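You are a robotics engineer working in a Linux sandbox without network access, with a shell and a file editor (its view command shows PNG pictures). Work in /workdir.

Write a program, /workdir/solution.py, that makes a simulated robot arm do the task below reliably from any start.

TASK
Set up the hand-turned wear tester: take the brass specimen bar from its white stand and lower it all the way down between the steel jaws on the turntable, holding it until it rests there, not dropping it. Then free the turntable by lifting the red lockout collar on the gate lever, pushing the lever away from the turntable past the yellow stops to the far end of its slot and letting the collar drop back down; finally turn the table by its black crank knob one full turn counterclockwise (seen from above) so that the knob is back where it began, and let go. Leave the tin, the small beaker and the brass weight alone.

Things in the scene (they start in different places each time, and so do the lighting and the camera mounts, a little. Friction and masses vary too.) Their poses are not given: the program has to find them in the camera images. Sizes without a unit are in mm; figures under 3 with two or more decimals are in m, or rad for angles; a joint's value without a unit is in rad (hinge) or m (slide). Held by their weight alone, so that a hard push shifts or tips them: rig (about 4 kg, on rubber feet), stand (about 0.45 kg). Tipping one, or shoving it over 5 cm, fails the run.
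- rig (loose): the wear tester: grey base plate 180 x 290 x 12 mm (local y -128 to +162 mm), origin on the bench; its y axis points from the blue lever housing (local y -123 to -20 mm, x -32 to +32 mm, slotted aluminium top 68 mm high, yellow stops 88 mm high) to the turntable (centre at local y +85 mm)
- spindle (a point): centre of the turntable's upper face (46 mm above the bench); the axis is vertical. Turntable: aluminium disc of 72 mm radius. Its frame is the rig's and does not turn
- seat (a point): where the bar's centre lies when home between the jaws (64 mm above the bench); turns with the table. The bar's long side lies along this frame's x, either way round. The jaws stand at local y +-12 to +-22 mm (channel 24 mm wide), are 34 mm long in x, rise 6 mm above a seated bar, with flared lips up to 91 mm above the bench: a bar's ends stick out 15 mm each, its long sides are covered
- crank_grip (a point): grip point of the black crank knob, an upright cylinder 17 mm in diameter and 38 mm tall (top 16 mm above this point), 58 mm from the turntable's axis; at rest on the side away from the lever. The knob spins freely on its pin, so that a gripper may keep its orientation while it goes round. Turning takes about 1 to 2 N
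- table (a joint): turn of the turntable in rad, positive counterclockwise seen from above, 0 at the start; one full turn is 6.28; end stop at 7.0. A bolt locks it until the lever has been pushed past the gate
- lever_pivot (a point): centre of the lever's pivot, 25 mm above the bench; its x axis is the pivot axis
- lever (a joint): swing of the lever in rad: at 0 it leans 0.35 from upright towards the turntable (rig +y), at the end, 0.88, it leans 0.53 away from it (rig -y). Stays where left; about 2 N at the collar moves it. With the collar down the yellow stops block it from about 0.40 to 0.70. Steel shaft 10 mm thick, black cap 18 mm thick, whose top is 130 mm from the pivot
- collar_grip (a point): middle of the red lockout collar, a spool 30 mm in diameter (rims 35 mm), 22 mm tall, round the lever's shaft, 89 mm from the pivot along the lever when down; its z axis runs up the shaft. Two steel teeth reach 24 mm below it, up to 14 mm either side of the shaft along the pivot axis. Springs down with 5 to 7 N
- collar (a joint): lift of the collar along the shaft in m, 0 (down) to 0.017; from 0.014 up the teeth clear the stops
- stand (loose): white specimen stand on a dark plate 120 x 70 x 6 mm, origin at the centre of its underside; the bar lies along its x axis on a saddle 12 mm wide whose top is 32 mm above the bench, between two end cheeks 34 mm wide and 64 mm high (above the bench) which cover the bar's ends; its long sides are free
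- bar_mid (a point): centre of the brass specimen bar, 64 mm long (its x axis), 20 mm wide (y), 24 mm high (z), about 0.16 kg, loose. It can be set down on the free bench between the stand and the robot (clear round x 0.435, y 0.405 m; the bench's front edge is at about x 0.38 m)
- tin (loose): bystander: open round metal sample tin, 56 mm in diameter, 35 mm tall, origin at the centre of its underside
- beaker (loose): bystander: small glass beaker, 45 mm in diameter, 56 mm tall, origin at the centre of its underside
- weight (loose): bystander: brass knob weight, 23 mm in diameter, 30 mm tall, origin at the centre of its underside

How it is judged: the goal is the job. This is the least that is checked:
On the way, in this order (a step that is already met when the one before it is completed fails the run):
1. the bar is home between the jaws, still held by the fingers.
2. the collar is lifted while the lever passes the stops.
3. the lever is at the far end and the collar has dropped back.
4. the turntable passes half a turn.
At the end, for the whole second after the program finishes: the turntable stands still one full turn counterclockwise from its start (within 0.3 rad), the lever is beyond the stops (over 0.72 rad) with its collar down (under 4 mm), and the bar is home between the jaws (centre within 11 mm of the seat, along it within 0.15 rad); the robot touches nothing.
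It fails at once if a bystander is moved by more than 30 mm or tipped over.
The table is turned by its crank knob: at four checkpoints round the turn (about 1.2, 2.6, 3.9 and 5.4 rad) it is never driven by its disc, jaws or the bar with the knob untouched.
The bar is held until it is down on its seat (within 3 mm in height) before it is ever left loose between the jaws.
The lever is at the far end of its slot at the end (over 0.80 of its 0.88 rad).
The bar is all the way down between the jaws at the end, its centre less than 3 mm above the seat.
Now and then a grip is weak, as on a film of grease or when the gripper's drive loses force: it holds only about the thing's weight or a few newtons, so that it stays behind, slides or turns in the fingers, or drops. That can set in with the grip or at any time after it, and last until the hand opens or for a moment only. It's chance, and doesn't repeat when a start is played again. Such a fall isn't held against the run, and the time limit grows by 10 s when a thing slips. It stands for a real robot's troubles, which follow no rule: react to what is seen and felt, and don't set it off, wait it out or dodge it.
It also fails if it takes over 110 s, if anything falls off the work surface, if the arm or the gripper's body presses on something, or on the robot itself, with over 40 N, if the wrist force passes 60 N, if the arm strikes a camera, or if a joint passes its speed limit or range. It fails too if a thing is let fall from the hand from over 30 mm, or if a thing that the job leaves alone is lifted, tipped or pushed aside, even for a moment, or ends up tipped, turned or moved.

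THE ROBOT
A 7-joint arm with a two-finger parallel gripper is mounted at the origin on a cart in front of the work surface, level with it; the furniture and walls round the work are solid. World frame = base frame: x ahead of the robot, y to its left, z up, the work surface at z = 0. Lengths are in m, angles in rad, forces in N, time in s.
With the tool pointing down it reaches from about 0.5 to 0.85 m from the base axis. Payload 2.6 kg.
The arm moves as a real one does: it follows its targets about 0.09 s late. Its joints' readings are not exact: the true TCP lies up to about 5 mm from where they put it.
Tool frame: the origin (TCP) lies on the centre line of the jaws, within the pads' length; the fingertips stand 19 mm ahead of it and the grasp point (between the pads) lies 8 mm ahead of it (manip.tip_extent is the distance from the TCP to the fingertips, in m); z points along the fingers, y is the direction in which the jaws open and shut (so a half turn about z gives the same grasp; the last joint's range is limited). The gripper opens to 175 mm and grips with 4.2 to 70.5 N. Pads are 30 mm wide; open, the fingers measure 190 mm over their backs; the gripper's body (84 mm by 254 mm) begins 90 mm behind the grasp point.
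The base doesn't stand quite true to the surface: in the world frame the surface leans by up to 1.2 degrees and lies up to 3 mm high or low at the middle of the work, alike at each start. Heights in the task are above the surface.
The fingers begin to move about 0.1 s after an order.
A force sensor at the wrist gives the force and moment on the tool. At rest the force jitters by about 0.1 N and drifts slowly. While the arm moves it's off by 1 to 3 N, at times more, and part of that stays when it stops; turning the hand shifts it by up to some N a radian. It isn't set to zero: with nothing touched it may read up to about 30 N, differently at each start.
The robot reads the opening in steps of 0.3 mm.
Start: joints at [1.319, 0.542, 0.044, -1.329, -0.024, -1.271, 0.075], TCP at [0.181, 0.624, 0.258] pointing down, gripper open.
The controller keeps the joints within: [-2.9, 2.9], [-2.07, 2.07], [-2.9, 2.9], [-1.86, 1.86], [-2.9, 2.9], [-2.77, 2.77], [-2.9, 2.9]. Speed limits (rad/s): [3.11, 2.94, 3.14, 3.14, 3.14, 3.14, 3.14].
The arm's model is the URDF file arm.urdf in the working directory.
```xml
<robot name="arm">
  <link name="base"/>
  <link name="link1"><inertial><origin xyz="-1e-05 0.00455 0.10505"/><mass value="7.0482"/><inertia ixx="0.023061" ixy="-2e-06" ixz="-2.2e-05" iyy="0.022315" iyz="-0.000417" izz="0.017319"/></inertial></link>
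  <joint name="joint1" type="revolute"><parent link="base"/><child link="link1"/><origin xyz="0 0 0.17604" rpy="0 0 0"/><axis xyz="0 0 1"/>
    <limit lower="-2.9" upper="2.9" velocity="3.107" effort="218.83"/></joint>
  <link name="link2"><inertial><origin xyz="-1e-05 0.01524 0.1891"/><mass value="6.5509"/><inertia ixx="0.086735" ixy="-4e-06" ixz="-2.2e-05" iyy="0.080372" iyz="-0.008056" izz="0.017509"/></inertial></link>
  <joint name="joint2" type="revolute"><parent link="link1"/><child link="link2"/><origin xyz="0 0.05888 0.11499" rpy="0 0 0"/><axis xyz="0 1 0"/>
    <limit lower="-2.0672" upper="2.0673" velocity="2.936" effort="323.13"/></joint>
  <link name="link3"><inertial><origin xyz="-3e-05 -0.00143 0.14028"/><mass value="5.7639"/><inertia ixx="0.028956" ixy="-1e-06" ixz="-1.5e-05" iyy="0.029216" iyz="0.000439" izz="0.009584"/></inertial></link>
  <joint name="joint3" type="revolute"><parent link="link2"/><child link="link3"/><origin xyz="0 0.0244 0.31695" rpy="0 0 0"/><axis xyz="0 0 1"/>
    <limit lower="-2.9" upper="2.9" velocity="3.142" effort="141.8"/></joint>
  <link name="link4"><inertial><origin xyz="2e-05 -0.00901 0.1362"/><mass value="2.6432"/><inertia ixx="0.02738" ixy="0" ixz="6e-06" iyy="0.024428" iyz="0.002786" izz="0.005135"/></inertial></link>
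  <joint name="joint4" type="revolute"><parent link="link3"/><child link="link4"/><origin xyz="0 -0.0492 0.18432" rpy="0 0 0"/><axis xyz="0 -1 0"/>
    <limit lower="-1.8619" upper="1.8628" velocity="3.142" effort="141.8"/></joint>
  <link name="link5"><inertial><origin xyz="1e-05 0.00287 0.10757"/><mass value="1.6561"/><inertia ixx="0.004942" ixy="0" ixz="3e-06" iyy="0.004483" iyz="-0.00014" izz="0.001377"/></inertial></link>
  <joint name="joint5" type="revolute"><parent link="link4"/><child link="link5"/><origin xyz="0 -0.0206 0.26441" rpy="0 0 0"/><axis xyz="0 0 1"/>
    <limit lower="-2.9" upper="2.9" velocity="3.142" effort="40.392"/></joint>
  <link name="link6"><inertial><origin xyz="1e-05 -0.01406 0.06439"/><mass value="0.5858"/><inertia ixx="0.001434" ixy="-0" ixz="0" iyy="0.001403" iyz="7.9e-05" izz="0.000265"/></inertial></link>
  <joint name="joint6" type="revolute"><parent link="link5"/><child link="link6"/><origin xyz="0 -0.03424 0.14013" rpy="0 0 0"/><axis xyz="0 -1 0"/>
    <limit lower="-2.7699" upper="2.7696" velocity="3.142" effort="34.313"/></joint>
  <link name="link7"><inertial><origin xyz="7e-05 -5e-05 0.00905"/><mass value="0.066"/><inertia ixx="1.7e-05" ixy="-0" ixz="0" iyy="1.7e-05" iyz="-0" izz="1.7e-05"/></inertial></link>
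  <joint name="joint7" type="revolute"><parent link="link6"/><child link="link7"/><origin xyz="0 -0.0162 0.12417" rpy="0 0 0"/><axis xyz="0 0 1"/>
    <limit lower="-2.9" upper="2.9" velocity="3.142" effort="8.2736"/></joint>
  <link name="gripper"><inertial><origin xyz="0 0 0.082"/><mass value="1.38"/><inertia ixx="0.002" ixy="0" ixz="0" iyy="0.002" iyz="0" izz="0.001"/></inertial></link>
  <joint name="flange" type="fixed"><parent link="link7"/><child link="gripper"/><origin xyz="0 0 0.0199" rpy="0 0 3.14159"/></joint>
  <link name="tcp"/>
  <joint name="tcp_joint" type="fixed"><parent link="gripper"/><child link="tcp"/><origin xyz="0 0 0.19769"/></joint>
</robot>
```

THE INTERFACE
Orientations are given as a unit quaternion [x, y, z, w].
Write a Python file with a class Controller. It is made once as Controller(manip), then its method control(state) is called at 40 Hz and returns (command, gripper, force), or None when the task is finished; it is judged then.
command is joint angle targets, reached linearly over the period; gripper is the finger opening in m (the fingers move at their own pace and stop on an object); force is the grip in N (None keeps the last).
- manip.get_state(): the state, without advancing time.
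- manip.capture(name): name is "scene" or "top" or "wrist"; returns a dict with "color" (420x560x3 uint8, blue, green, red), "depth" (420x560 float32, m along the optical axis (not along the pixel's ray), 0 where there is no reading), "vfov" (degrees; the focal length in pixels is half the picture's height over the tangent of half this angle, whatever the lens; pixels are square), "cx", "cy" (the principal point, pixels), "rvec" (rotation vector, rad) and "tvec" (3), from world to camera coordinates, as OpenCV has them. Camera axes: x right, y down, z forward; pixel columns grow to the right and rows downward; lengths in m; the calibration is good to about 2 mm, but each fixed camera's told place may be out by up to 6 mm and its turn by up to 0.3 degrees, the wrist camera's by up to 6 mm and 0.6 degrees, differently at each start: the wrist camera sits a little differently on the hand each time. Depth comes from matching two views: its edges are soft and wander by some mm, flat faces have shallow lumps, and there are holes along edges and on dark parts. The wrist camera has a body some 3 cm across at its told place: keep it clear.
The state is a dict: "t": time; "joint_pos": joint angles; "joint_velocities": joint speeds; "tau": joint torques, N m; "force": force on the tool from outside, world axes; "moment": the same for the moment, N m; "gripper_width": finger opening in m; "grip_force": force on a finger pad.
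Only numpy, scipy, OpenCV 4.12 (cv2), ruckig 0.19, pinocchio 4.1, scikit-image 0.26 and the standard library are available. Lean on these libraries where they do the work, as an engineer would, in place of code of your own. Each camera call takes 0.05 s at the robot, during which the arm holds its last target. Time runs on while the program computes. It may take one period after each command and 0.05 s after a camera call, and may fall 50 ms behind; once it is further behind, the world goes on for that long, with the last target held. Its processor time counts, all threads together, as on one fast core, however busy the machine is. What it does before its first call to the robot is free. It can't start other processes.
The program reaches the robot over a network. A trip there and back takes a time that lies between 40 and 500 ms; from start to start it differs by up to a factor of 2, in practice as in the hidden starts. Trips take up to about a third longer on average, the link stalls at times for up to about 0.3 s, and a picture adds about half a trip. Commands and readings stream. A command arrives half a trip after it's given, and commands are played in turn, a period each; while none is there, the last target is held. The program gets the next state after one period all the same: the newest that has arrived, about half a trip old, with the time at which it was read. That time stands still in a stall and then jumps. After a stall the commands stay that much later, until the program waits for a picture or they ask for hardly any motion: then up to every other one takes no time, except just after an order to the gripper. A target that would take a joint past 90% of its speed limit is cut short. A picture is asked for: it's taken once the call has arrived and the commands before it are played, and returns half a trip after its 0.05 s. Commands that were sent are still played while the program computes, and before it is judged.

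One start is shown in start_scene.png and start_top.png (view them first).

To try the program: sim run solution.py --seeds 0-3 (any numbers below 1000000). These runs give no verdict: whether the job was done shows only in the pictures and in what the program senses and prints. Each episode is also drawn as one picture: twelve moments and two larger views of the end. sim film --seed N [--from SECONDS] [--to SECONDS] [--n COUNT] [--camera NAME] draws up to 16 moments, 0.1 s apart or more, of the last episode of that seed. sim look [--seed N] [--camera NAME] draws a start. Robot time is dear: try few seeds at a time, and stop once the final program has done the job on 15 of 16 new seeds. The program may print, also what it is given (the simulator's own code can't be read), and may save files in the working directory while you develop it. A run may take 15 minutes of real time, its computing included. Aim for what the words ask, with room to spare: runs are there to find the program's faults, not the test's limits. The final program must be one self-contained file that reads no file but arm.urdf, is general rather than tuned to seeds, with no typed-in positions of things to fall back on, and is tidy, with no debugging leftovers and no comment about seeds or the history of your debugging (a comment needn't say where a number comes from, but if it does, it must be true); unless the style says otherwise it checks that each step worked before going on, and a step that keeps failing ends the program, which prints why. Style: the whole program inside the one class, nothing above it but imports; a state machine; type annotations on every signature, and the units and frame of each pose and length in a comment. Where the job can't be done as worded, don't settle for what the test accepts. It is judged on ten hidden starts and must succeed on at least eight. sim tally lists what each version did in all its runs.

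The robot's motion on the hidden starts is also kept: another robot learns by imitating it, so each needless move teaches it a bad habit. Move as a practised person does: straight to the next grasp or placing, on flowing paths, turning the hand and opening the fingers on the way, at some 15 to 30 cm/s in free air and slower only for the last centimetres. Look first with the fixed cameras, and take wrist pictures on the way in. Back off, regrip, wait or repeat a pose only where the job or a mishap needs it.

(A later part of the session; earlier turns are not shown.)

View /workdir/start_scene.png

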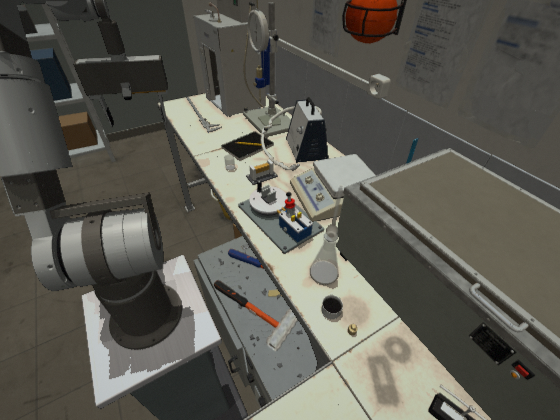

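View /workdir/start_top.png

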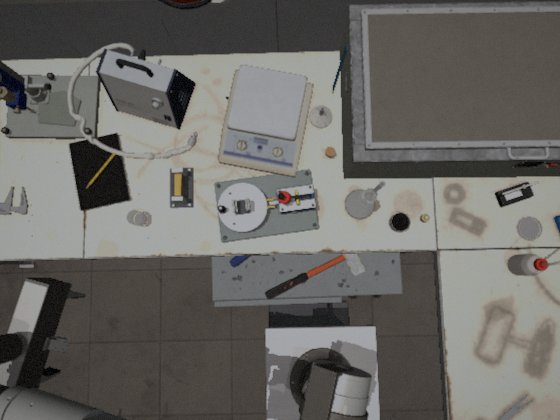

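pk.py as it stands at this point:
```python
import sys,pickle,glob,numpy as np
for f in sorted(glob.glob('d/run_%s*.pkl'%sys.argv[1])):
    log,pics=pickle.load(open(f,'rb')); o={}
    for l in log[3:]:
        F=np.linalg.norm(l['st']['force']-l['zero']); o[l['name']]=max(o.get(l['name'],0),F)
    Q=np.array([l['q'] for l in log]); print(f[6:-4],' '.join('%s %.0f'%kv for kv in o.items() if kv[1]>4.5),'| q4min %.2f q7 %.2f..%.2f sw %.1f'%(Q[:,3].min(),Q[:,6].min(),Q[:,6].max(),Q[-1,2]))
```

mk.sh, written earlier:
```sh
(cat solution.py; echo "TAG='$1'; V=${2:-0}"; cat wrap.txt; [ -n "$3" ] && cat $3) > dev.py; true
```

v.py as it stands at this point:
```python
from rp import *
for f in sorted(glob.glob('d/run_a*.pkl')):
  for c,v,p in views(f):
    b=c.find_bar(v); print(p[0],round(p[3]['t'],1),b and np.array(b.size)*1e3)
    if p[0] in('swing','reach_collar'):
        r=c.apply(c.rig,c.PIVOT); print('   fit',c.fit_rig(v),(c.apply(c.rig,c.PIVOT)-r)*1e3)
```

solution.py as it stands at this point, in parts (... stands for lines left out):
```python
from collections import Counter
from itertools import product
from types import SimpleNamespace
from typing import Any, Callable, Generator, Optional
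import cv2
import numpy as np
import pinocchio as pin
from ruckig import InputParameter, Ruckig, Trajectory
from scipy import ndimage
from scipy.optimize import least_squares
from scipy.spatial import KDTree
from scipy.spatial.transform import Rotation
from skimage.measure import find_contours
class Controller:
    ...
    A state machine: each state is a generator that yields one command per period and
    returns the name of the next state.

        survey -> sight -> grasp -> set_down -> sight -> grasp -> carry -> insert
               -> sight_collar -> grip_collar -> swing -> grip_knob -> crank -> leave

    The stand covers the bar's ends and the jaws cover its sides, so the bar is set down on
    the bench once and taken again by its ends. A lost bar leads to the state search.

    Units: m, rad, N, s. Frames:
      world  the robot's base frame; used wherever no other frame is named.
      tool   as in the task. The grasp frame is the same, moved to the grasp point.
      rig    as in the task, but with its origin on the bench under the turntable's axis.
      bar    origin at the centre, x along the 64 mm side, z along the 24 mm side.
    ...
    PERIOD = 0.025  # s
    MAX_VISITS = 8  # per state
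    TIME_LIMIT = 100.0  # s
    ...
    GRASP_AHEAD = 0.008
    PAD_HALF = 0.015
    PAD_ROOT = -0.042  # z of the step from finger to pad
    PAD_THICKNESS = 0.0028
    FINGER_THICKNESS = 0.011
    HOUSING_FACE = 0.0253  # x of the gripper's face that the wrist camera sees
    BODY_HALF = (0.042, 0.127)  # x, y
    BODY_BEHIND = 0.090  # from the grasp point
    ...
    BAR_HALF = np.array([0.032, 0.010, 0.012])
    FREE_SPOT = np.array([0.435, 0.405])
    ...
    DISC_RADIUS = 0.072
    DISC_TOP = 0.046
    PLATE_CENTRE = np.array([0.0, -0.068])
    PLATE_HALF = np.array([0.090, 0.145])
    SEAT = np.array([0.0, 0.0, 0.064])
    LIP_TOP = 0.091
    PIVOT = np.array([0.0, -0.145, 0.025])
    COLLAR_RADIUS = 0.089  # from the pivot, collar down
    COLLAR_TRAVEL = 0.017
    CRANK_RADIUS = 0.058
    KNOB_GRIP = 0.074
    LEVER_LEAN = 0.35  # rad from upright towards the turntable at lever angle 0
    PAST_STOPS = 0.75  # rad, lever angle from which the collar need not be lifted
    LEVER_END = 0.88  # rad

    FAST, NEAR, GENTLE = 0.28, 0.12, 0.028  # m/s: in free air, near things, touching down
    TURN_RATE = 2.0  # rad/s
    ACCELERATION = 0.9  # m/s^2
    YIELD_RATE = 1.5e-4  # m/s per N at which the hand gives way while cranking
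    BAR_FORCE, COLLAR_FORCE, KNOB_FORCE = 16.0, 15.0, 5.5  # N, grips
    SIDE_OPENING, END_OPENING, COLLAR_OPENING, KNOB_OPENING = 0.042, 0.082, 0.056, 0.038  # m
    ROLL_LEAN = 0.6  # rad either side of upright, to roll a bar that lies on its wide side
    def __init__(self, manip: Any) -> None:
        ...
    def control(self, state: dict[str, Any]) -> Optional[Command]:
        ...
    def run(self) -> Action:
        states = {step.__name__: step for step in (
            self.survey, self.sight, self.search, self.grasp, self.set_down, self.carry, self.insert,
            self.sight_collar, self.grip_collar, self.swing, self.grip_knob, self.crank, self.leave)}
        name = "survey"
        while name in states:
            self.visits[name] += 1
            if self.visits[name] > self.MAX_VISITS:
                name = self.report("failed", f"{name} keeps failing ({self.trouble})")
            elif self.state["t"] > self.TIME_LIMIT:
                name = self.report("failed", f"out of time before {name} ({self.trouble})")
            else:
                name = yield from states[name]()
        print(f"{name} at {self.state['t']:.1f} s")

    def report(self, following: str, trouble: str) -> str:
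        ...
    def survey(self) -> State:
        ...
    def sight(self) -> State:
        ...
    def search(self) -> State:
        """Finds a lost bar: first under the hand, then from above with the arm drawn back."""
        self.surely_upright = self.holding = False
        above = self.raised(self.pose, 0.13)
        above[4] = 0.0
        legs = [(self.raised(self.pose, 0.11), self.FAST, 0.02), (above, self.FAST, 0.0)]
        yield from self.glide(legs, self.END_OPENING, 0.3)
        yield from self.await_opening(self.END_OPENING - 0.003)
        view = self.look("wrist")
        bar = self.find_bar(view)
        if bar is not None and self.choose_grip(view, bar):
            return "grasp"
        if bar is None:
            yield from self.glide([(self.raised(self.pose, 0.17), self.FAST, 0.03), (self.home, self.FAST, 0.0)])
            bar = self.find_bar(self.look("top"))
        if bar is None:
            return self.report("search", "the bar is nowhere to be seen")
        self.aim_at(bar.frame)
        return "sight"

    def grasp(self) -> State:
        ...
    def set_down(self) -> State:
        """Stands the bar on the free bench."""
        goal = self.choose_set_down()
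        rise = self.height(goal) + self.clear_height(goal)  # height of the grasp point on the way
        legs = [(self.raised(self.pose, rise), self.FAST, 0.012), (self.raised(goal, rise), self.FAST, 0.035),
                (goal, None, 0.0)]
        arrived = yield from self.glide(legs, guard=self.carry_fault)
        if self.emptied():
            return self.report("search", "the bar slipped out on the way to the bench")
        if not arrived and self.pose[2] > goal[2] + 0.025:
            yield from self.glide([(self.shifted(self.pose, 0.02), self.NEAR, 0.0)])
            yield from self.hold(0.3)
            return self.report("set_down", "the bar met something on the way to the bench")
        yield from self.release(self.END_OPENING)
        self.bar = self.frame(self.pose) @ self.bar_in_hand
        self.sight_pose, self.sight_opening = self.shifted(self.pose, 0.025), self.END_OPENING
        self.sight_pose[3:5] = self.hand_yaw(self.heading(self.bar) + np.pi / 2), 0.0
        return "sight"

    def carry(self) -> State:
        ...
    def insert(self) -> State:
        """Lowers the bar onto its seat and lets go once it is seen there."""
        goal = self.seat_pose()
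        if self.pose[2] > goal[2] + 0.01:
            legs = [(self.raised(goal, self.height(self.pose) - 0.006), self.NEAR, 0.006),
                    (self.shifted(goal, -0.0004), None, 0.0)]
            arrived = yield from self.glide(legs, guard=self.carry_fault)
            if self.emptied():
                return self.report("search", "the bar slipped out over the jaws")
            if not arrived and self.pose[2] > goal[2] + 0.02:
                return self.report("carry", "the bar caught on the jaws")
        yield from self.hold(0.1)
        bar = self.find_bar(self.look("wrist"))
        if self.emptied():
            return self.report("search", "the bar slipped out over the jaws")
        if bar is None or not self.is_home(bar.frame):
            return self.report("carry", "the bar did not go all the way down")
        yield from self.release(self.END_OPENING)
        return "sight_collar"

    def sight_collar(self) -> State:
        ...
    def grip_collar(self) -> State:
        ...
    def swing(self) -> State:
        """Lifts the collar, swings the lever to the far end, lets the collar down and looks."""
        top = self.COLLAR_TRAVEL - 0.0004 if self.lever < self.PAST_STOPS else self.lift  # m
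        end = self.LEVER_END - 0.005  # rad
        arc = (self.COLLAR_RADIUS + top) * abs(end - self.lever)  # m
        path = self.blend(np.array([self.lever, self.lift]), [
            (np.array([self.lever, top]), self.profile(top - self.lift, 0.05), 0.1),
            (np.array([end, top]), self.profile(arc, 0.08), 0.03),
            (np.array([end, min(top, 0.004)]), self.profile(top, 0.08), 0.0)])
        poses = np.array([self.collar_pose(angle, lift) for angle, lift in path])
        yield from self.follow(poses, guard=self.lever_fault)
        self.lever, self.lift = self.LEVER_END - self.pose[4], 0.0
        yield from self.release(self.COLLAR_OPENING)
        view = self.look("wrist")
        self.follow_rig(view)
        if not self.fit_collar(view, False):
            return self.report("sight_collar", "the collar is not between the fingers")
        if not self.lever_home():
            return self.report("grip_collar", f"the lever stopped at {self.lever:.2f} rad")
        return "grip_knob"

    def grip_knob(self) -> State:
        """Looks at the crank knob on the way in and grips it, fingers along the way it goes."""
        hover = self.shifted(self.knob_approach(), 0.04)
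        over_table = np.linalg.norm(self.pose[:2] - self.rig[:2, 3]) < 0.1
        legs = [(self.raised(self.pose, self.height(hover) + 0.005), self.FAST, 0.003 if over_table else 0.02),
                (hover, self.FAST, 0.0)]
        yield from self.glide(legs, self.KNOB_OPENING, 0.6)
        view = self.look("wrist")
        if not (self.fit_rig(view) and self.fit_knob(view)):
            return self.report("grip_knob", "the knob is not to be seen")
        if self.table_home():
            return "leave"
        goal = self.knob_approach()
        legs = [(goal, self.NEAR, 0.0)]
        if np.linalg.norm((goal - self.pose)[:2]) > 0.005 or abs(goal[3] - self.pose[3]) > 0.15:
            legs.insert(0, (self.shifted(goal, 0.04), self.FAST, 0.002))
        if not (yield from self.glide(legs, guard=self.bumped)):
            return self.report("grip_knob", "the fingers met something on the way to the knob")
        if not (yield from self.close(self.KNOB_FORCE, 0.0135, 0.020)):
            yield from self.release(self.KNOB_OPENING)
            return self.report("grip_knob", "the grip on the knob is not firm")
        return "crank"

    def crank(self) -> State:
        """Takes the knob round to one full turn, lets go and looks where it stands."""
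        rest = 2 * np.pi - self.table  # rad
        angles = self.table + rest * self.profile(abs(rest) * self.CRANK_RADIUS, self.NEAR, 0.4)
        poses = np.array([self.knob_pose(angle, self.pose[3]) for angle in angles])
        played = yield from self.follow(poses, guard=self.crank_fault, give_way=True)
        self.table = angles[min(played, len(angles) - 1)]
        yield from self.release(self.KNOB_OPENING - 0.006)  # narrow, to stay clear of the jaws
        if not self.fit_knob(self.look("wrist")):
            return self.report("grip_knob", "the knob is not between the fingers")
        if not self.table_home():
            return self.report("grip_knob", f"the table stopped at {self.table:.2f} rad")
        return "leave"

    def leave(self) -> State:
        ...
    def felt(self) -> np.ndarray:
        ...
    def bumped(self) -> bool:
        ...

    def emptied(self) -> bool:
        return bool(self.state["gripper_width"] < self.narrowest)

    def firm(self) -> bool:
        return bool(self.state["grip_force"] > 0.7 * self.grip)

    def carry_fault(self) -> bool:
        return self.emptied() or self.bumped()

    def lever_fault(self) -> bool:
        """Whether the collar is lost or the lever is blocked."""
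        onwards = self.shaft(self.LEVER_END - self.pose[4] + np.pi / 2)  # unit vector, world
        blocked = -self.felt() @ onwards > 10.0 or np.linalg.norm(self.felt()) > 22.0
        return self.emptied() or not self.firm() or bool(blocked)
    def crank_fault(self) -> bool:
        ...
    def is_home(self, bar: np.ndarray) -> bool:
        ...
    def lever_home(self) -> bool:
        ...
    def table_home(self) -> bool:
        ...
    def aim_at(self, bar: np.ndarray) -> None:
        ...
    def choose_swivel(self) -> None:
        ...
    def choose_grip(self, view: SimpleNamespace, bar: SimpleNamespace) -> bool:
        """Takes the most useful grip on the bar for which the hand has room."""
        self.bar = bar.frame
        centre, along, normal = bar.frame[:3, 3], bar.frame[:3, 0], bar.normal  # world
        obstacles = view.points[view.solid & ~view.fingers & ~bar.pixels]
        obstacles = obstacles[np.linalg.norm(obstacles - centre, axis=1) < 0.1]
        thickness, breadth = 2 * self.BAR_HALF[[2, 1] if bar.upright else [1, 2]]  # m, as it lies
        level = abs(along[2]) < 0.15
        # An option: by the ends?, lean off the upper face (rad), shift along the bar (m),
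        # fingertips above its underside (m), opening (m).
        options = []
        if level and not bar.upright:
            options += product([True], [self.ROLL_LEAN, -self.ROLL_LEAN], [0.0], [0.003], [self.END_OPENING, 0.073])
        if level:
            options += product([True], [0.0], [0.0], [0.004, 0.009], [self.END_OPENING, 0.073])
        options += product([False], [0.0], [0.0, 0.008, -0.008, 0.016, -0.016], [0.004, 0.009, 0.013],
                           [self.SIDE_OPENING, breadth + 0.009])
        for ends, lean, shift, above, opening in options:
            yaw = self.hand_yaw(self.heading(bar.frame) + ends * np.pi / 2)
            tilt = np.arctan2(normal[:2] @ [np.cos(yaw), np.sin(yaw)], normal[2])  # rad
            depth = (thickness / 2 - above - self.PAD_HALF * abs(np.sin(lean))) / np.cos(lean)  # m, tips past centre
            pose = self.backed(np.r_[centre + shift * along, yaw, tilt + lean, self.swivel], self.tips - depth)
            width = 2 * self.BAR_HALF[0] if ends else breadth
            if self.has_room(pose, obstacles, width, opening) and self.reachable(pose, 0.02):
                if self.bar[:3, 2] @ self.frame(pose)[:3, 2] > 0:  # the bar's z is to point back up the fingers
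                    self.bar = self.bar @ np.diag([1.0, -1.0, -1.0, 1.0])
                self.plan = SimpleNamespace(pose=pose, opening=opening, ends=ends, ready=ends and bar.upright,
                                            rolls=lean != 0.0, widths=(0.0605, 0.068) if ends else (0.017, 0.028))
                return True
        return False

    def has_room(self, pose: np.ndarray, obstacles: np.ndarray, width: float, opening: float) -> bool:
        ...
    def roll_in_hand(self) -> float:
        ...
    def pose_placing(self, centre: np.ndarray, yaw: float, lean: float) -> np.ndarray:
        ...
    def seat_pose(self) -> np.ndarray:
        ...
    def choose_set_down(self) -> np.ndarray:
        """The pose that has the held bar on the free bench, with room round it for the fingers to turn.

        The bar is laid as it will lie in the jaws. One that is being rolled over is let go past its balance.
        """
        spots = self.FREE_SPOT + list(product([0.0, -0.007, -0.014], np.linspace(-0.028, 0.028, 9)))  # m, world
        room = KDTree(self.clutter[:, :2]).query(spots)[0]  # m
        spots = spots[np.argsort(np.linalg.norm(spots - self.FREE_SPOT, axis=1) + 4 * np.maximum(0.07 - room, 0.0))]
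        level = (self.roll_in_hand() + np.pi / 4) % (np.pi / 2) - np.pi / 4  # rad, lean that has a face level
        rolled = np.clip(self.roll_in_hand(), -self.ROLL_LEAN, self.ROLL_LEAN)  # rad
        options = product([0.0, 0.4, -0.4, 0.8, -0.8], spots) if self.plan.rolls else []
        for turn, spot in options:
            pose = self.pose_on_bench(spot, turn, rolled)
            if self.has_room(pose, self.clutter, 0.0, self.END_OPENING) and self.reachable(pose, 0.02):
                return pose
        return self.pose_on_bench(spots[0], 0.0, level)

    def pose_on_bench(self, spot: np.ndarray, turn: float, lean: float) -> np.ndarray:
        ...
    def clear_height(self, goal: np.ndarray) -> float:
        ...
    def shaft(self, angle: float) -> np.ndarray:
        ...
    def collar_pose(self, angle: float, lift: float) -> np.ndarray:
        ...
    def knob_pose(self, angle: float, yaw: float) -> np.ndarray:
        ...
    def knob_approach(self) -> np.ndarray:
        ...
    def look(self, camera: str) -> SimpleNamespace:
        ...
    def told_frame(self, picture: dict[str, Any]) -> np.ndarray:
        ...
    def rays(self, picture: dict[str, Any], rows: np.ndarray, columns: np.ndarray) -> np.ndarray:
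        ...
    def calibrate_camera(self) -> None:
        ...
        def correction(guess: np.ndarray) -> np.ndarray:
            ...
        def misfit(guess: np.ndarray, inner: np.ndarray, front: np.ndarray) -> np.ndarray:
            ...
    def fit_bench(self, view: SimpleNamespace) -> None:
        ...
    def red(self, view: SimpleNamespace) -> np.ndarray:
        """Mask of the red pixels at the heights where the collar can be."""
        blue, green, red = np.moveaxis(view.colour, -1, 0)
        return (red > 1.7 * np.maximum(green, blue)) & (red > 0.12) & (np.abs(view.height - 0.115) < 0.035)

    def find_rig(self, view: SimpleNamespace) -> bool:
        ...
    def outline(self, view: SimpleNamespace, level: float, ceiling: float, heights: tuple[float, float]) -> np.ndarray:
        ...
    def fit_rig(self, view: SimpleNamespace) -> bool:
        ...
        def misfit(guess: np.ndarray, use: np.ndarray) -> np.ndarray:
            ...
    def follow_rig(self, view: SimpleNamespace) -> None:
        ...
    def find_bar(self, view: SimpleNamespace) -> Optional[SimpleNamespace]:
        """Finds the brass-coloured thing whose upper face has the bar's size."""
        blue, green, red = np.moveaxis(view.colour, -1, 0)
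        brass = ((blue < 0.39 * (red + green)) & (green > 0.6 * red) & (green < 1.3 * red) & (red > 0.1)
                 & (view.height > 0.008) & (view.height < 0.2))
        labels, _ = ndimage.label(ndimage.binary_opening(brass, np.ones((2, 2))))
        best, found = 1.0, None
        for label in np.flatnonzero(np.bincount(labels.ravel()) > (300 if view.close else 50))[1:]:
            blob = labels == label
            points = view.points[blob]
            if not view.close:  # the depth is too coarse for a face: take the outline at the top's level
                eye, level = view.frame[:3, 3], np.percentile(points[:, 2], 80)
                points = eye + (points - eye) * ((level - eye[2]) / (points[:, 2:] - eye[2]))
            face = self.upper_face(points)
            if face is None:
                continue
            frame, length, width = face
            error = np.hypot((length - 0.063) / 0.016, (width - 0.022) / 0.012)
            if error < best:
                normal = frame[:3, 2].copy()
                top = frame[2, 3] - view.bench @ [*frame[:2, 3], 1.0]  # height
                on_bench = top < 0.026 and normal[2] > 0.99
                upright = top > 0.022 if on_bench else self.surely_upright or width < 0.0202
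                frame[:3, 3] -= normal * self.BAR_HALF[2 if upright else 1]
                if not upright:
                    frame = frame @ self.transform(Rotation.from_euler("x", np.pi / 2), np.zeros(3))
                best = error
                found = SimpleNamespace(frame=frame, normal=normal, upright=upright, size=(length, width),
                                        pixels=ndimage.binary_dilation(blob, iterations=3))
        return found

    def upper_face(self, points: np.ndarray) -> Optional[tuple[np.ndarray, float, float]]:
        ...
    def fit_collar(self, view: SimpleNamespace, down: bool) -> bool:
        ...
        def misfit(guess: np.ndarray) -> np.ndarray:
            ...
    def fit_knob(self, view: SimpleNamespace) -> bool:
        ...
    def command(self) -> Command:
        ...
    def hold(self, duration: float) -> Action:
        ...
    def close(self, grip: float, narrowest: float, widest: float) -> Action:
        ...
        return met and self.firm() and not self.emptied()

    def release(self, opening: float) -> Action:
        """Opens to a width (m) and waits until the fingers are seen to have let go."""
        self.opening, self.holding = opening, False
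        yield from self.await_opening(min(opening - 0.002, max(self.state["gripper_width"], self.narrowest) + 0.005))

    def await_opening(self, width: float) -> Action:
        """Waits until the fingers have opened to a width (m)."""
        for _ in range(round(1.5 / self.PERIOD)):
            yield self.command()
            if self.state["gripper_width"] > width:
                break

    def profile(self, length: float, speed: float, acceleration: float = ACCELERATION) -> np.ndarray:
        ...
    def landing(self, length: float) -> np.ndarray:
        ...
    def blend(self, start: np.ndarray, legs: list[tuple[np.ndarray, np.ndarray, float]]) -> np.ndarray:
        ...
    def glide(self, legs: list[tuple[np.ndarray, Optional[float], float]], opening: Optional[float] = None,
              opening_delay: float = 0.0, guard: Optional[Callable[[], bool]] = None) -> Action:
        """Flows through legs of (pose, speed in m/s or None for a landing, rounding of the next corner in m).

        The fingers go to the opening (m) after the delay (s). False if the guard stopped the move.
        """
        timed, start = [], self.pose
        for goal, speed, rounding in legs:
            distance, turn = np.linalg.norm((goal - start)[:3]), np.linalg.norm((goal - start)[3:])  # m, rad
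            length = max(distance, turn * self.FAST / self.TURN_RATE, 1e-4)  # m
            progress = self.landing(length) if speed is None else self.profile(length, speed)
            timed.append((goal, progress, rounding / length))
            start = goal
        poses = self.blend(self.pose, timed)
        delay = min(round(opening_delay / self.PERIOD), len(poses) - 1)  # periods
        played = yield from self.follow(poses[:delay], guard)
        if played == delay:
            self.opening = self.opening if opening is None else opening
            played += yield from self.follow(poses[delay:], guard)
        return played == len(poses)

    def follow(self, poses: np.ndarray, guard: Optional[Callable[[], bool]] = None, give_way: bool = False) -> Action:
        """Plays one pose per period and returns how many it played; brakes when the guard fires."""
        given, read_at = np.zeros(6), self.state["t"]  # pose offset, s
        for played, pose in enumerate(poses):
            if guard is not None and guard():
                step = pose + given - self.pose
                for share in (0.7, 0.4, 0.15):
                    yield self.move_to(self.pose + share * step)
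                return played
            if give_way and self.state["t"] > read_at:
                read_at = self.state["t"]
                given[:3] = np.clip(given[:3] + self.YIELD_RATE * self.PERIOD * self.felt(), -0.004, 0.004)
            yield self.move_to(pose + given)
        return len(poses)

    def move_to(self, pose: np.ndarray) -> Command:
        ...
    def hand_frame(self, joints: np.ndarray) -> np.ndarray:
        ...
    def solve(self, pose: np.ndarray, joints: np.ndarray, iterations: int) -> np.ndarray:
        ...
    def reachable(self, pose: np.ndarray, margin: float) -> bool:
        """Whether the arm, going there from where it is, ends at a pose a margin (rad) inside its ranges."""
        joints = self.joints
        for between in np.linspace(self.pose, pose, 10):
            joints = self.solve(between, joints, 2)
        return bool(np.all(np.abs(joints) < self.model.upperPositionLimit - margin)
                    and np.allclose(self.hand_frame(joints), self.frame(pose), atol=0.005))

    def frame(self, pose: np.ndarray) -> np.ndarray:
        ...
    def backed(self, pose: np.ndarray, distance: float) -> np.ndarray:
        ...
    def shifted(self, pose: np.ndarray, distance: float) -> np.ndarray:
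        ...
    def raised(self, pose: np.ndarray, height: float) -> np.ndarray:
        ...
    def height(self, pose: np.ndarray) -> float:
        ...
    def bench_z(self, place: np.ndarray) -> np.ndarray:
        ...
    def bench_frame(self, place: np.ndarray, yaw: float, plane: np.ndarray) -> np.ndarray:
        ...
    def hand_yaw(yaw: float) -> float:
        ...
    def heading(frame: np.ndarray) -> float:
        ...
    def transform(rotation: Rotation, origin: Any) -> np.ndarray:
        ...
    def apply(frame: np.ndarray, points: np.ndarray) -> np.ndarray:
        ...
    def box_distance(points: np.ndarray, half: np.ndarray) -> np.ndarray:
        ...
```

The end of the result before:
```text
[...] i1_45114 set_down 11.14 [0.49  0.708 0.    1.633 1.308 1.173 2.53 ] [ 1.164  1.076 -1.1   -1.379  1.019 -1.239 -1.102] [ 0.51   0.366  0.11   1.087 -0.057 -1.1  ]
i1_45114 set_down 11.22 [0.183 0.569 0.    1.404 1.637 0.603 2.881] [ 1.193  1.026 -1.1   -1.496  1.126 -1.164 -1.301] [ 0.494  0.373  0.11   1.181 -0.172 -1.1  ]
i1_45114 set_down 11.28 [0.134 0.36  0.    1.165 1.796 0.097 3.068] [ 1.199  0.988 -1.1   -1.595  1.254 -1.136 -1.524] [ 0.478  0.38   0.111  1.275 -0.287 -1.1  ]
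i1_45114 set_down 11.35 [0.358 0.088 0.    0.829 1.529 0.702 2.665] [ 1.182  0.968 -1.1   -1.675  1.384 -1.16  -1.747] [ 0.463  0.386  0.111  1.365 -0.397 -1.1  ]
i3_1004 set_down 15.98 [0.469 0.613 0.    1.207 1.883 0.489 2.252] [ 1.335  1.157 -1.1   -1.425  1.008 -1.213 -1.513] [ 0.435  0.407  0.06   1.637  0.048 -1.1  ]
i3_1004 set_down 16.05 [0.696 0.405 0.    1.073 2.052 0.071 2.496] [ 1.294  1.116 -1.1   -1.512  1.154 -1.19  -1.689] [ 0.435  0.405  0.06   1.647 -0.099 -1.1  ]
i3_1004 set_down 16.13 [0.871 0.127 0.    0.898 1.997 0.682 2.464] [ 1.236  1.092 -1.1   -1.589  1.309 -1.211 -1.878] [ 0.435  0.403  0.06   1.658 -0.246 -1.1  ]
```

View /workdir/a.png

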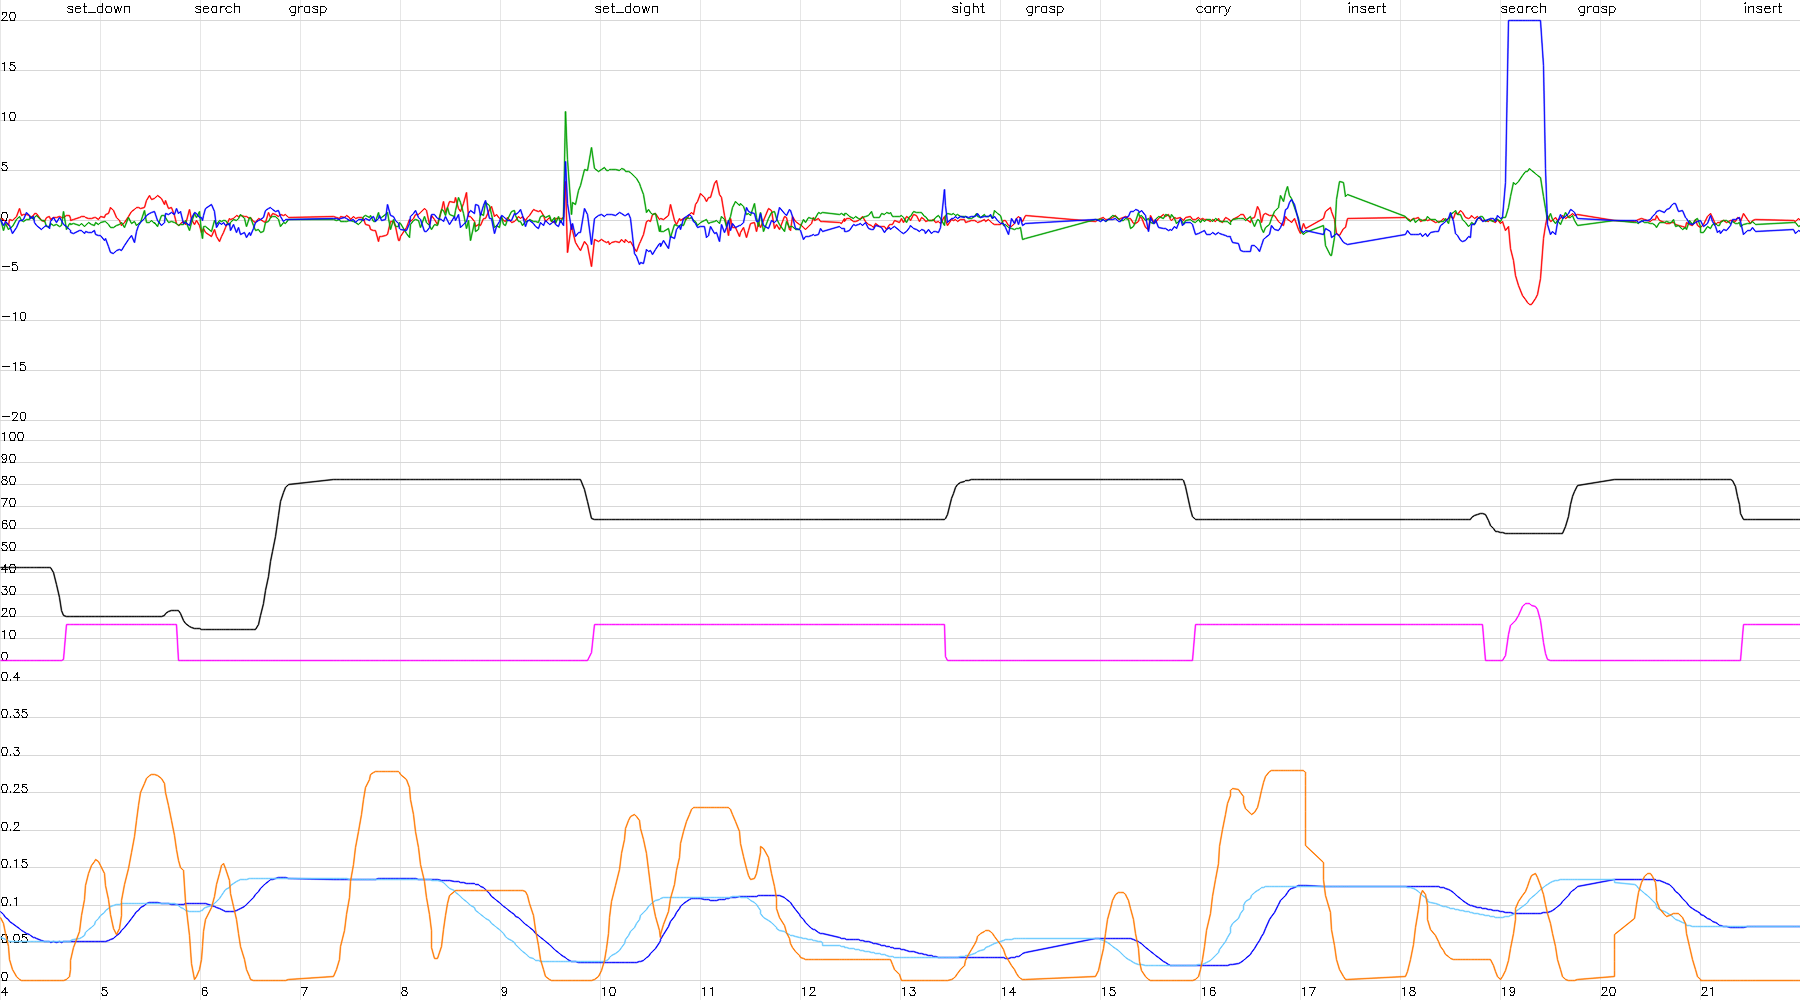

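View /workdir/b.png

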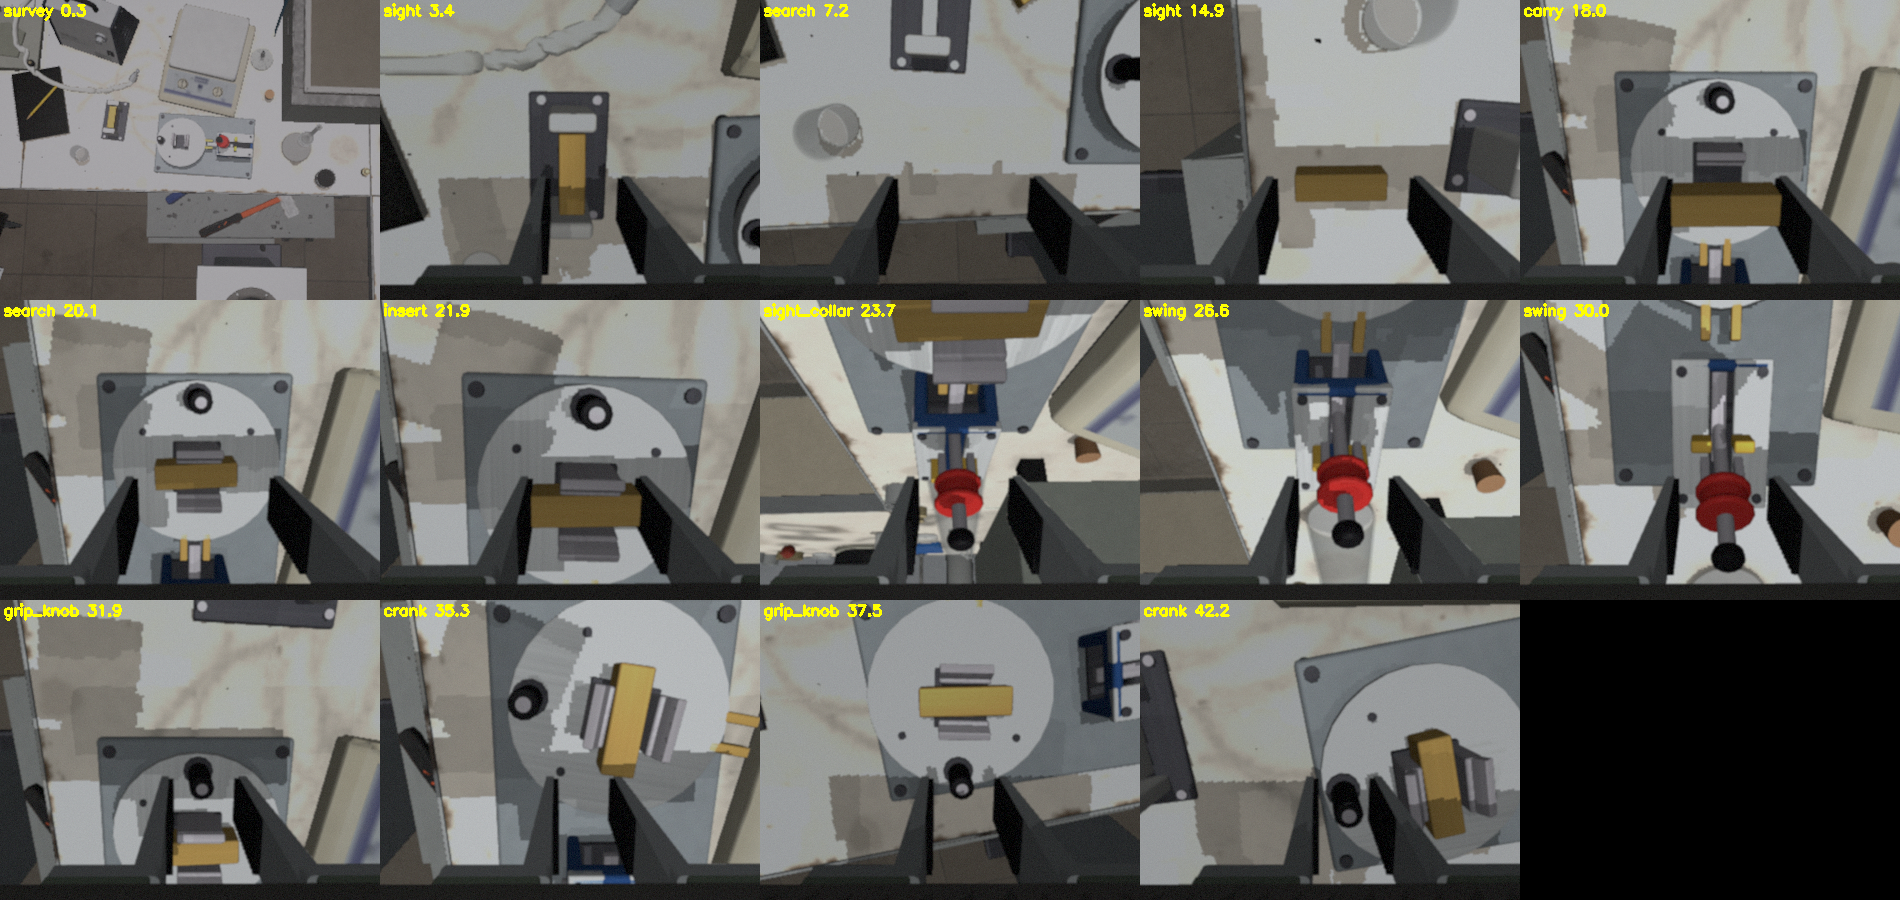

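```bash
cd /workdir; python - <<'E'
s=open('solution.py').read()
def R(a,b):
    global s
    assert s.count(a)==1,(a,s.count(a)); s=s.replace(a,b)
R("0.28, 0.12, 0.028","0.28, 0.12, 0.026")
R("A lost bar leads to the state search.","A lost bar leads to the state search,\n    a lost knob to find_knob; a lost collar is gripped again where it is seen.")
R("self.grip_knob, self.crank,","self.grip_knob, self.find_knob, self.crank,")
R('''        if bar is not None and self.choose_grip(view, bar):
            return "grasp"
''','''        under_hand = bar is not None and np.linalg.norm(bar.frame[:2, 3] - self.pose[:2]) < 0.06
        if under_hand and self.choose_grip(view, bar):
            return "grasp"
''')
R('''        if self.emptied():
            return self.report("search", "the bar slipped out on the way to the bench")
        if not arrived and self.pose[2] > goal[2] + 0.025:
            yield from self.glide([(self.shifted(self.pose, 0.02), self.NEAR, 0.0)])
            yield from self.hold(0.3)
            return self.report("set_down", "the bar met something on the way to the bench")
''','''        if not self.landed(arrived, goal, 0.02):
            if (yield from self.back_off()):
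                return self.report("set_down", "the bar met something on the way to the bench")
            return self.report("search", "the bar slipped out on the way to the bench")
''')
R('''            if self.emptied():
                return self.report("search", "the bar slipped out over the jaws")
            if not arrived and self.pose[2] > goal[2] + 0.02:
                return self.report("carry", "the bar caught on the jaws")
''','''            if not self.landed(arrived, goal, 0.004):
                if (yield from self.back_off()):
                    return self.report("carry", "the bar caught on the jaws")
                return self.report("search", "the bar slipped out over the jaws")
''')
R('''    def carry_fault(self) -> bool:
        return self.emptied() or self.bumped()
''','''    def slack(self) -> bool:
        """Whether the pads press on nothing: the first sign of a lost bar."""
        return self.emptied() or bool(self.state["grip_force"] < 0.5)

    def carry_fault(self) -> bool:
        return self.slack() or self.bumped()

    def landed(self, arrived: bool, goal: np.ndarray, tolerance: float) -> bool:
        """Whether the bar is still held and reached a pose, or touched down within a tolerance (m) of it."""
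        return not self.slack() and (arrived or bool(np.linalg.norm((self.pose - goal)[:3]) < tolerance))
''')
R('''    def await_opening(''','''    def back_off(self) -> Action:
        """Lifts the hand off whatever it met; true if the bar is still in it."""
        yield from self.glide([(self.shifted(self.pose, 0.02), self.NEAR, 0.0)])
        if not self.emptied():
            yield from self.hold(0.3)
        return not self.emptied()

    def await_opening(''')
R("for share in (0.7, 0.4, 0.15):","for share in (0.7, 0.4, 0.15) if np.abs(step).max() > 0.001 else ():")
R('''            return self.report("grip_knob", "the knob is not to be seen")
''','''            return self.report("find_knob", "the knob is not under the hand")
''')
R('''self.report("grip_knob", "the knob is not between''','''self.report("find_knob", "the knob is not between''')
R('''    def crank(self)''','''    def find_knob(self) -> State:
        """Finds a lost knob from where the wrist camera has the whole turntable in view."""
        overview = np.r_[self.apply(self.rig, np.array([0.0, -0.07, 0.14])), self.heading(self.rig) + np.pi / 2,
                         0.0, self.swivel]
        yield from self.glide([(self.raised(self.pose, 0.13), self.FAST, 0.015), (overview, self.FAST, 0.0)])
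        view = self.look("wrist")
        if not (self.fit_rig(view) and self.fit_knob(view)):
            return self.report("find_knob", "the knob is not to be seen")
        return "leave" if self.table_home() else "grip_knob"

    def crank(self)''')
R("end = self.LEVER_END - 0.005  # rad\n        arc","arc")
R("abs(end - self.lever)","abs(self.LEVER_END - self.lever)")
R("np.array([end, top])","np.array([self.LEVER_END, top])")
R("np.array([end, min","np.array([self.LEVER_END, min")
R("np.maximum(0.07 - room","np.maximum(0.06 - room")
R("red > 1.7 *","red > 1.5 *")
R('''        return bool(np.all(np.abs(joints) < self.model.upperPositionLimit - margin)
''','''        elbow_bent = joints[3] < -0.75
        return bool(elbow_bent and np.all(np.abs(joints) < self.model.upperPositionLimit - margin)
''')
R('''            distance, turn = np.linalg.norm((goal - start)[:3]), np.linalg.norm((goal - start)[3:])  # m, rad
''','''            distance = np.linalg.norm((goal - start)[:3])  # m
            turn = np.linalg.norm((goal - start)[3:] * [1.0, 1.5, 1.0])  # rad; leaning moves the whole arm
''')
R('''        options = []
        if level and not bar.upright:
            options += product([True], [self.ROLL_LEAN, -self.ROLL_LEAN], [0.0], [0.003], [self.END_OPENING, 0.073])
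        if level:
            options += product([True], [0.0], [0.0], [0.004, 0.009], [self.END_OPENING, 0.073])
''','''        options = []
        end_openings = np.array([self.END_OPENING, 0.073]) + max(0.060 - bar.length, 0.0)  # wider if partly hidden
        if level and not bar.upright:
            options += product([True], [self.ROLL_LEAN, -self.ROLL_LEAN], [0.0], [0.003], end_openings)
        if level:
            options += product([True], [0.0], [0.0], [0.004, 0.009], end_openings)
''')
R("size=(length, width),","length=length,")
open('solution.py','w').write(s)
w=open('wrap.txt').read().replace("np.array(b.size)*1e3","round(b.length*1e3,1)"); open('wrap.txt','w').write(w)
E
mk(){ (echo "PLAN=$2; LIE=$3"; cat inj.txt) > t.txt; sh mk.sh $1 1 t.txt; mv dev.py dev_$1.py; }
mk j1 "[('set_down',50,3),('insert',16,3),('crank',100,14)]" 0
mk j2 "[('set_down',18,3),('carry',46,4),('swing',32,5)]" 0
mk j3 "[('carry',52,4),('crank',45,14)]" 0
sim run dev_j1.py --seeds 8; sim run dev_j2.py --seeds 9; sim run dev_j3.py --seeds 10; python pk.py j
```

```text
seed 8: ran (42.38 s, 0.69 s of it while the program computed)
  peaks (forces smoothed over 0.04 s; joint_speed as a share of its limit): {'wrist_N': 23.93, 'joint_speed': 0.68}
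  printed:
    ID j1_1004
     rig True [480.4 234.7   2.3] 6.44
     bar survey (array([569.3, 407.6,  44.7]), np.float64(67.1), array([ -0.,  -0., 100.]), True, 'rig', array([107.5, 161.9,  42.8]), 'hand', '')
     bar sight (array([572.2, 412.9,  48.3]), np.float64(62.6), array([ -0.1,  -1. , 100. ]), True, 'rig', array([110.9, 166.9,  46.4]), 'hand', array([ 3.7, -5.1, 62.2]))
      plan True (False, False, 0.042, [0.572, 0.413, 0.051, -0.082, 0.0, -1.1])
    INJECT set_down 5.7
    6.6 s: the bar slipped out on the way to the bench -> search
     bar search (array([431.5, 433.3,  15. ]), np.float64(61.3), array([  0.6,  -0.4, 100. ]), False, 'rig', array([-29.9, 197.9,  11.4]), 'hand', array([ -0.6, -28. , 119.9]))
      plan True (True, True, np.float64(0.082), [0.43, 0.44, 0.026, 1.716, 0.595, -1.1])
     bar sight (array([434.2, 404.9,  16.8]), np.float64(61.5), array([  0. ,  -0.1, 100. ]), True, 'rig', array([-30.4, 169.3,  13.3]), 'hand', array([ 3.7, -1.2, 39. ]))
      plan True (True, False, np.float64(0.082), [0.434, 0.405, 0.02, 1.69, -0.001, -1.1])
     rig True [484.8 239.6   4.2] 7.04
     bar carry (array([483.8, 240.6, 122. ]), np.float64(63.9), array([  0.1,  -0.3, 100. ]), True, 'rig', array([ -0.9,   1.5, 117.8]), 'hand', array([0.2, 0.4, 2.3]))
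    INJECT insert 18.3
    19.1 s: the bar slipped out over the jaws -> search
     bar search (array([486.8, 238.1,  68.1]), np.float64(60.3), array([ -0.1,   0.4, 100. ]), True, 'rig', array([ 1.8, -1.5, 63.9]), 'hand', array([-2. ,  1.7, 66. ]))
      plan True (True, False, np.float64(0.082), [0.487, 0.238, 0.071, 1.681, 0.004, -1.1])
     bar insert (array([487. , 238.4,  68.4]), np.float64(63.4), array([  0.1,  -0.2, 100. ]), True, 'rig', array([ 2. , -1.2, 64.2]), 'hand', array([0.5, 0.3, 2.6]))
     collar True 0.011 0.0 [-1.4 -0.5 -1. ]
     rig True [483.9 238.4   3.8] 6.8
     collar True 0.855 1.3 [-0.1 -0.   0. ]
     rig True [484.9 240.2   4.3] 6.9
     knob True 0.001
    INJECT crank 32.7
     knob False 6.159
    34.1 s: the knob is not between the fingers -> find_knob
     rig True [484.6 239.1   4.2] 6.82
     knob True 4.822
     rig True [485.4 239.6   4.3] 6.93
     knob True 4.815
     knob True 6.254
    done at 40.9 s
     survey@0.0 sight@0.0 grasp@2.7 set_down@4.5 search@6.6 grasp@7.4 set_down@10.6 sight@13.6 grasp@14.6 carry@16.0 insert@17.4 search@19.1 grasp@19.8 insert@21.3 sight_collar@22.0 grip_collar@23.3 swing@24.5 grip_knob@27.0 crank@30.2 find_knob@33.8 grip_knob@35.4 crank@38.3 leave@39.8 end@40.9
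seed 8 drawn, picture: /workdir/pics/film_18_8.png
1 run
seed 9: ran (42.89 s, 0.69 s of it while the program computed)
  peaks (forces smoothed over 0.04 s; joint_speed as a share of its limit): {'wrist_N': 19.42, 'joint_speed': 0.58}
  printed:
    ID j2_45030
     rig True [529.8 205.1  -2.8] -7.51
     bar survey (array([574.9, 416.2,  41.1]), np.float64(65.4), array([  0.,   0., 100.]), True, 'rig', array([ 16.8, 215.1,  44.2]), 'hand', '')
     bar sight (array([569.6, 417.6,  48.5]), np.float64(62.8), array([  0.4,  -1.2, 100. ]), True, 'rig', array([ 11.4, 215.9,  51.5]), 'hand', array([-5.8, -4. , 57.7]))
      plan True (False, False, 0.042, [0.57, 0.418, 0.051, 0.035, 0.004, -1.1])
    INJECT set_down 4.6
    5.6 s: the bar slipped out on the way to the bench -> search
     bar search (array([559. , 492.8,  17.1]), np.float64(61.0), array([  0.4,  -1.2, 100. ]), True, 'rig', array([ -3.3, 288.3,  15. ]), 'hand', array([ 57.2, -84.7, 117.5]))
     bar sight (array([558.5, 493. ,  16.8]), np.float64(61.7), array([  0.5,  -1.5, 100. ]), True, 'rig', array([ -3.8, 288.4,  14.6]), 'hand', array([ 0.4,  0.5, 97.3]))
      plan True (True, False, np.float64(0.082), [0.559, 0.493, 0.02, 1.984, -0.016, -1.1])
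    INJECT carry 11.1
    11.6 s: the bar slipped out on the way to the jaws -> search
     bar search (array([528.4, 331. ,  14.1]), np.float64(61.1), array([  0.6,  -0.2, 100. ]), False, 'rig', array([-12.5, 123.9,  11.8]), 'hand', array([ 55.3,  -4.9, 119.2]))
      plan True (True, True, np.float64(0.082), [0.528, 0.338, 0.025, 1.572, 0.598, -1.1])
     bar sight (array([434. , 419.4,  17.2]), np.float64(62.4), array([  0.3,  -0.8, 100. ]), True, 'rig', array([-117.6,  199.2,   14.3]), 'hand', array([ 4.3, -1.4, 38. ]))
      plan True (True, False, np.float64(0.082), [0.434, 0.419, 0.02, 1.441, -0.008, -1.1])
     rig True [525.2 202.8   4. ] -7.04
     bar carry (array([524.5, 206.5, 119.5]), np.float64(63.7), array([  0.3,   0.8, 100. ]), True, 'rig', array([ -1.5,   4.1, 115.5]), 'hand', array([0.5, 0.1, 4.4]))
     bar insert (array([525.3, 202.3,  68.2]), np.float64(63.7), array([  0.1,  -1.3, 100. ]), True, 'rig', array([-0. , -0.3, 64.2]), 'hand', array([0.3, 0.1, 4.3]))
     collar True 0.037 0.0 [-1.3 -0.1 -0.7]
    INJECT swing 28.7
     rig True [524.4 202.6   3.9] -7.34
     collar True 0.409 1.3 [ 0.4 -0.1 -0. ]
    30.0 s: the lever stopped at 0.41 rad -> grip_collar
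     rig True [524.5 202.1   3.9] -7.35
     collar True 0.882 1.9 [-0.3  0.   0. ]
     rig True [525.2 203.1   4. ] -7.22
     knob True 0.006
     knob True 6.3
    done at 41.5 s
     survey@0.0 sight@0.0 grasp@2.7 set_down@4.2 search@5.6 sight@6.4 grasp@8.2 carry@9.9 search@11.6 grasp@12.3 set_down@15.1 sight@18.7 grasp@19.6 carry@21.0 insert@22.6 sight_collar@25.3 grip_collar@26.6 swing@27.9 grip_collar@29.7 swing@31.4 grip_knob@33.3 crank@36.3 leave@40.2 end@41.5
seed 9 drawn, picture: /workdir/pics/film_19_9.png
1 run
seed 10: ran (32.92 s, 0.47 s of it while the program computed)
  peaks (forces smoothed over 0.04 s; joint_speed as a share of its limit): {'wrist_N': 9.87, 'joint_speed': 0.62}
  printed:
    ID j3_28149
     rig True [533.2 207.8   0.1] -8.48
     bar survey (array([553.6, 406.3,  44.5]), np.float64(62.6), array([  0.,  -0., 100.]), True, 'rig', array([ -9.5, 199.5,  43.7]), 'hand', '')
     bar sight (array([556.6, 406.3,  48.2]), np.float64(63.5), array([  0.3,  -0.8, 100. ]), True, 'rig', array([ -6.5, 199.8,  47.4]), 'hand', array([ 2.9, -1.3, 61.7]))
      plan True (False, False, 0.042, [0.557, 0.406, 0.051, 0.201, 0.002, -1.1])
     bar sight (array([434.2, 405.3,  16.6]), np.float64(61.5), array([  0.5,   0. , 100. ]), True, 'rig', array([-130.2,  180.4,   12.4]), 'hand', array([ 0.8, -2. , 27.7]))
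      plan True (True, False, np.float64(0.082), [0.434, 0.405, 0.02, 1.426, 0.001, -1.1])
    INJECT carry 11.6
    12.2 s: the bar slipped out on the way to the jaws -> search
     bar search (array([529.1, 207.7,  67.5]), np.float64(61.4), array([ -0.1,  -0.7, 100. ]), True, 'rig', array([-7.4, -0.9, 64.7]), 'hand', array([-1.6, -7.6, 66.2]))
      plan True (True, False, np.float64(0.082), [0.529, 0.208, 0.071, 1.528, -0.007, -1.1])
     rig True [538.4 207.5   3.7] -7.82
     bar carry (array([536.4, 209.8, 122.3]), np.float64(63.9), array([  0. ,   0.5, 100. ]), True, 'rig', array([ -2.4,   2.2, 118.6]), 'hand', array([ 0.8, -0. ,  2.6]))
     bar insert (array([538.3, 207. ,  67.5]), np.float64(63.7), array([  0.1,  -0.2, 100. ]), True, 'rig', array([-0. , -0.4, 63.7]), 'hand', array([0.5, 0.1, 2.5]))
     collar True 0.034 0.0 [-1.1 -0.3 -1.2]
     rig True [536.9 206.5   3.1] -7.81
     collar True 0.869 1.3 [-0.  0.  0.]
     rig True [538.7 207.7   3.9] -7.81
     knob True 0.008
    INJECT crank 27.6
     knob True 6.293
    done at 31.4 s
     survey@0.0 sight@0.0 grasp@2.7 set_down@4.4 sight@7.6 grasp@8.8 carry@10.3 search@11.9 grasp@12.9 carry@14.6 insert@15.5 sight_collar@18.1 grip_collar@19.5 swing@20.8 grip_knob@23.2 crank@26.4 leave@30.3 end@31.4
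seed 10 drawn, picture: /workdir/pics/film_20_10.png
1 run
j1_1004 sight 5 carry 5 insert 29 swing 10 crank 12 | q4min -1.75 q7 -2.34..0.21 sw -1.1
j2_45030 insert 8 swing 21 grip_knob 8 crank 10 | q4min -1.83 q7 -2.17..0.20 sw -1.1
j3_28149 swing 10 crank 10 | q4min -1.66 q7 -2.11..0.24 sw -1.1
```

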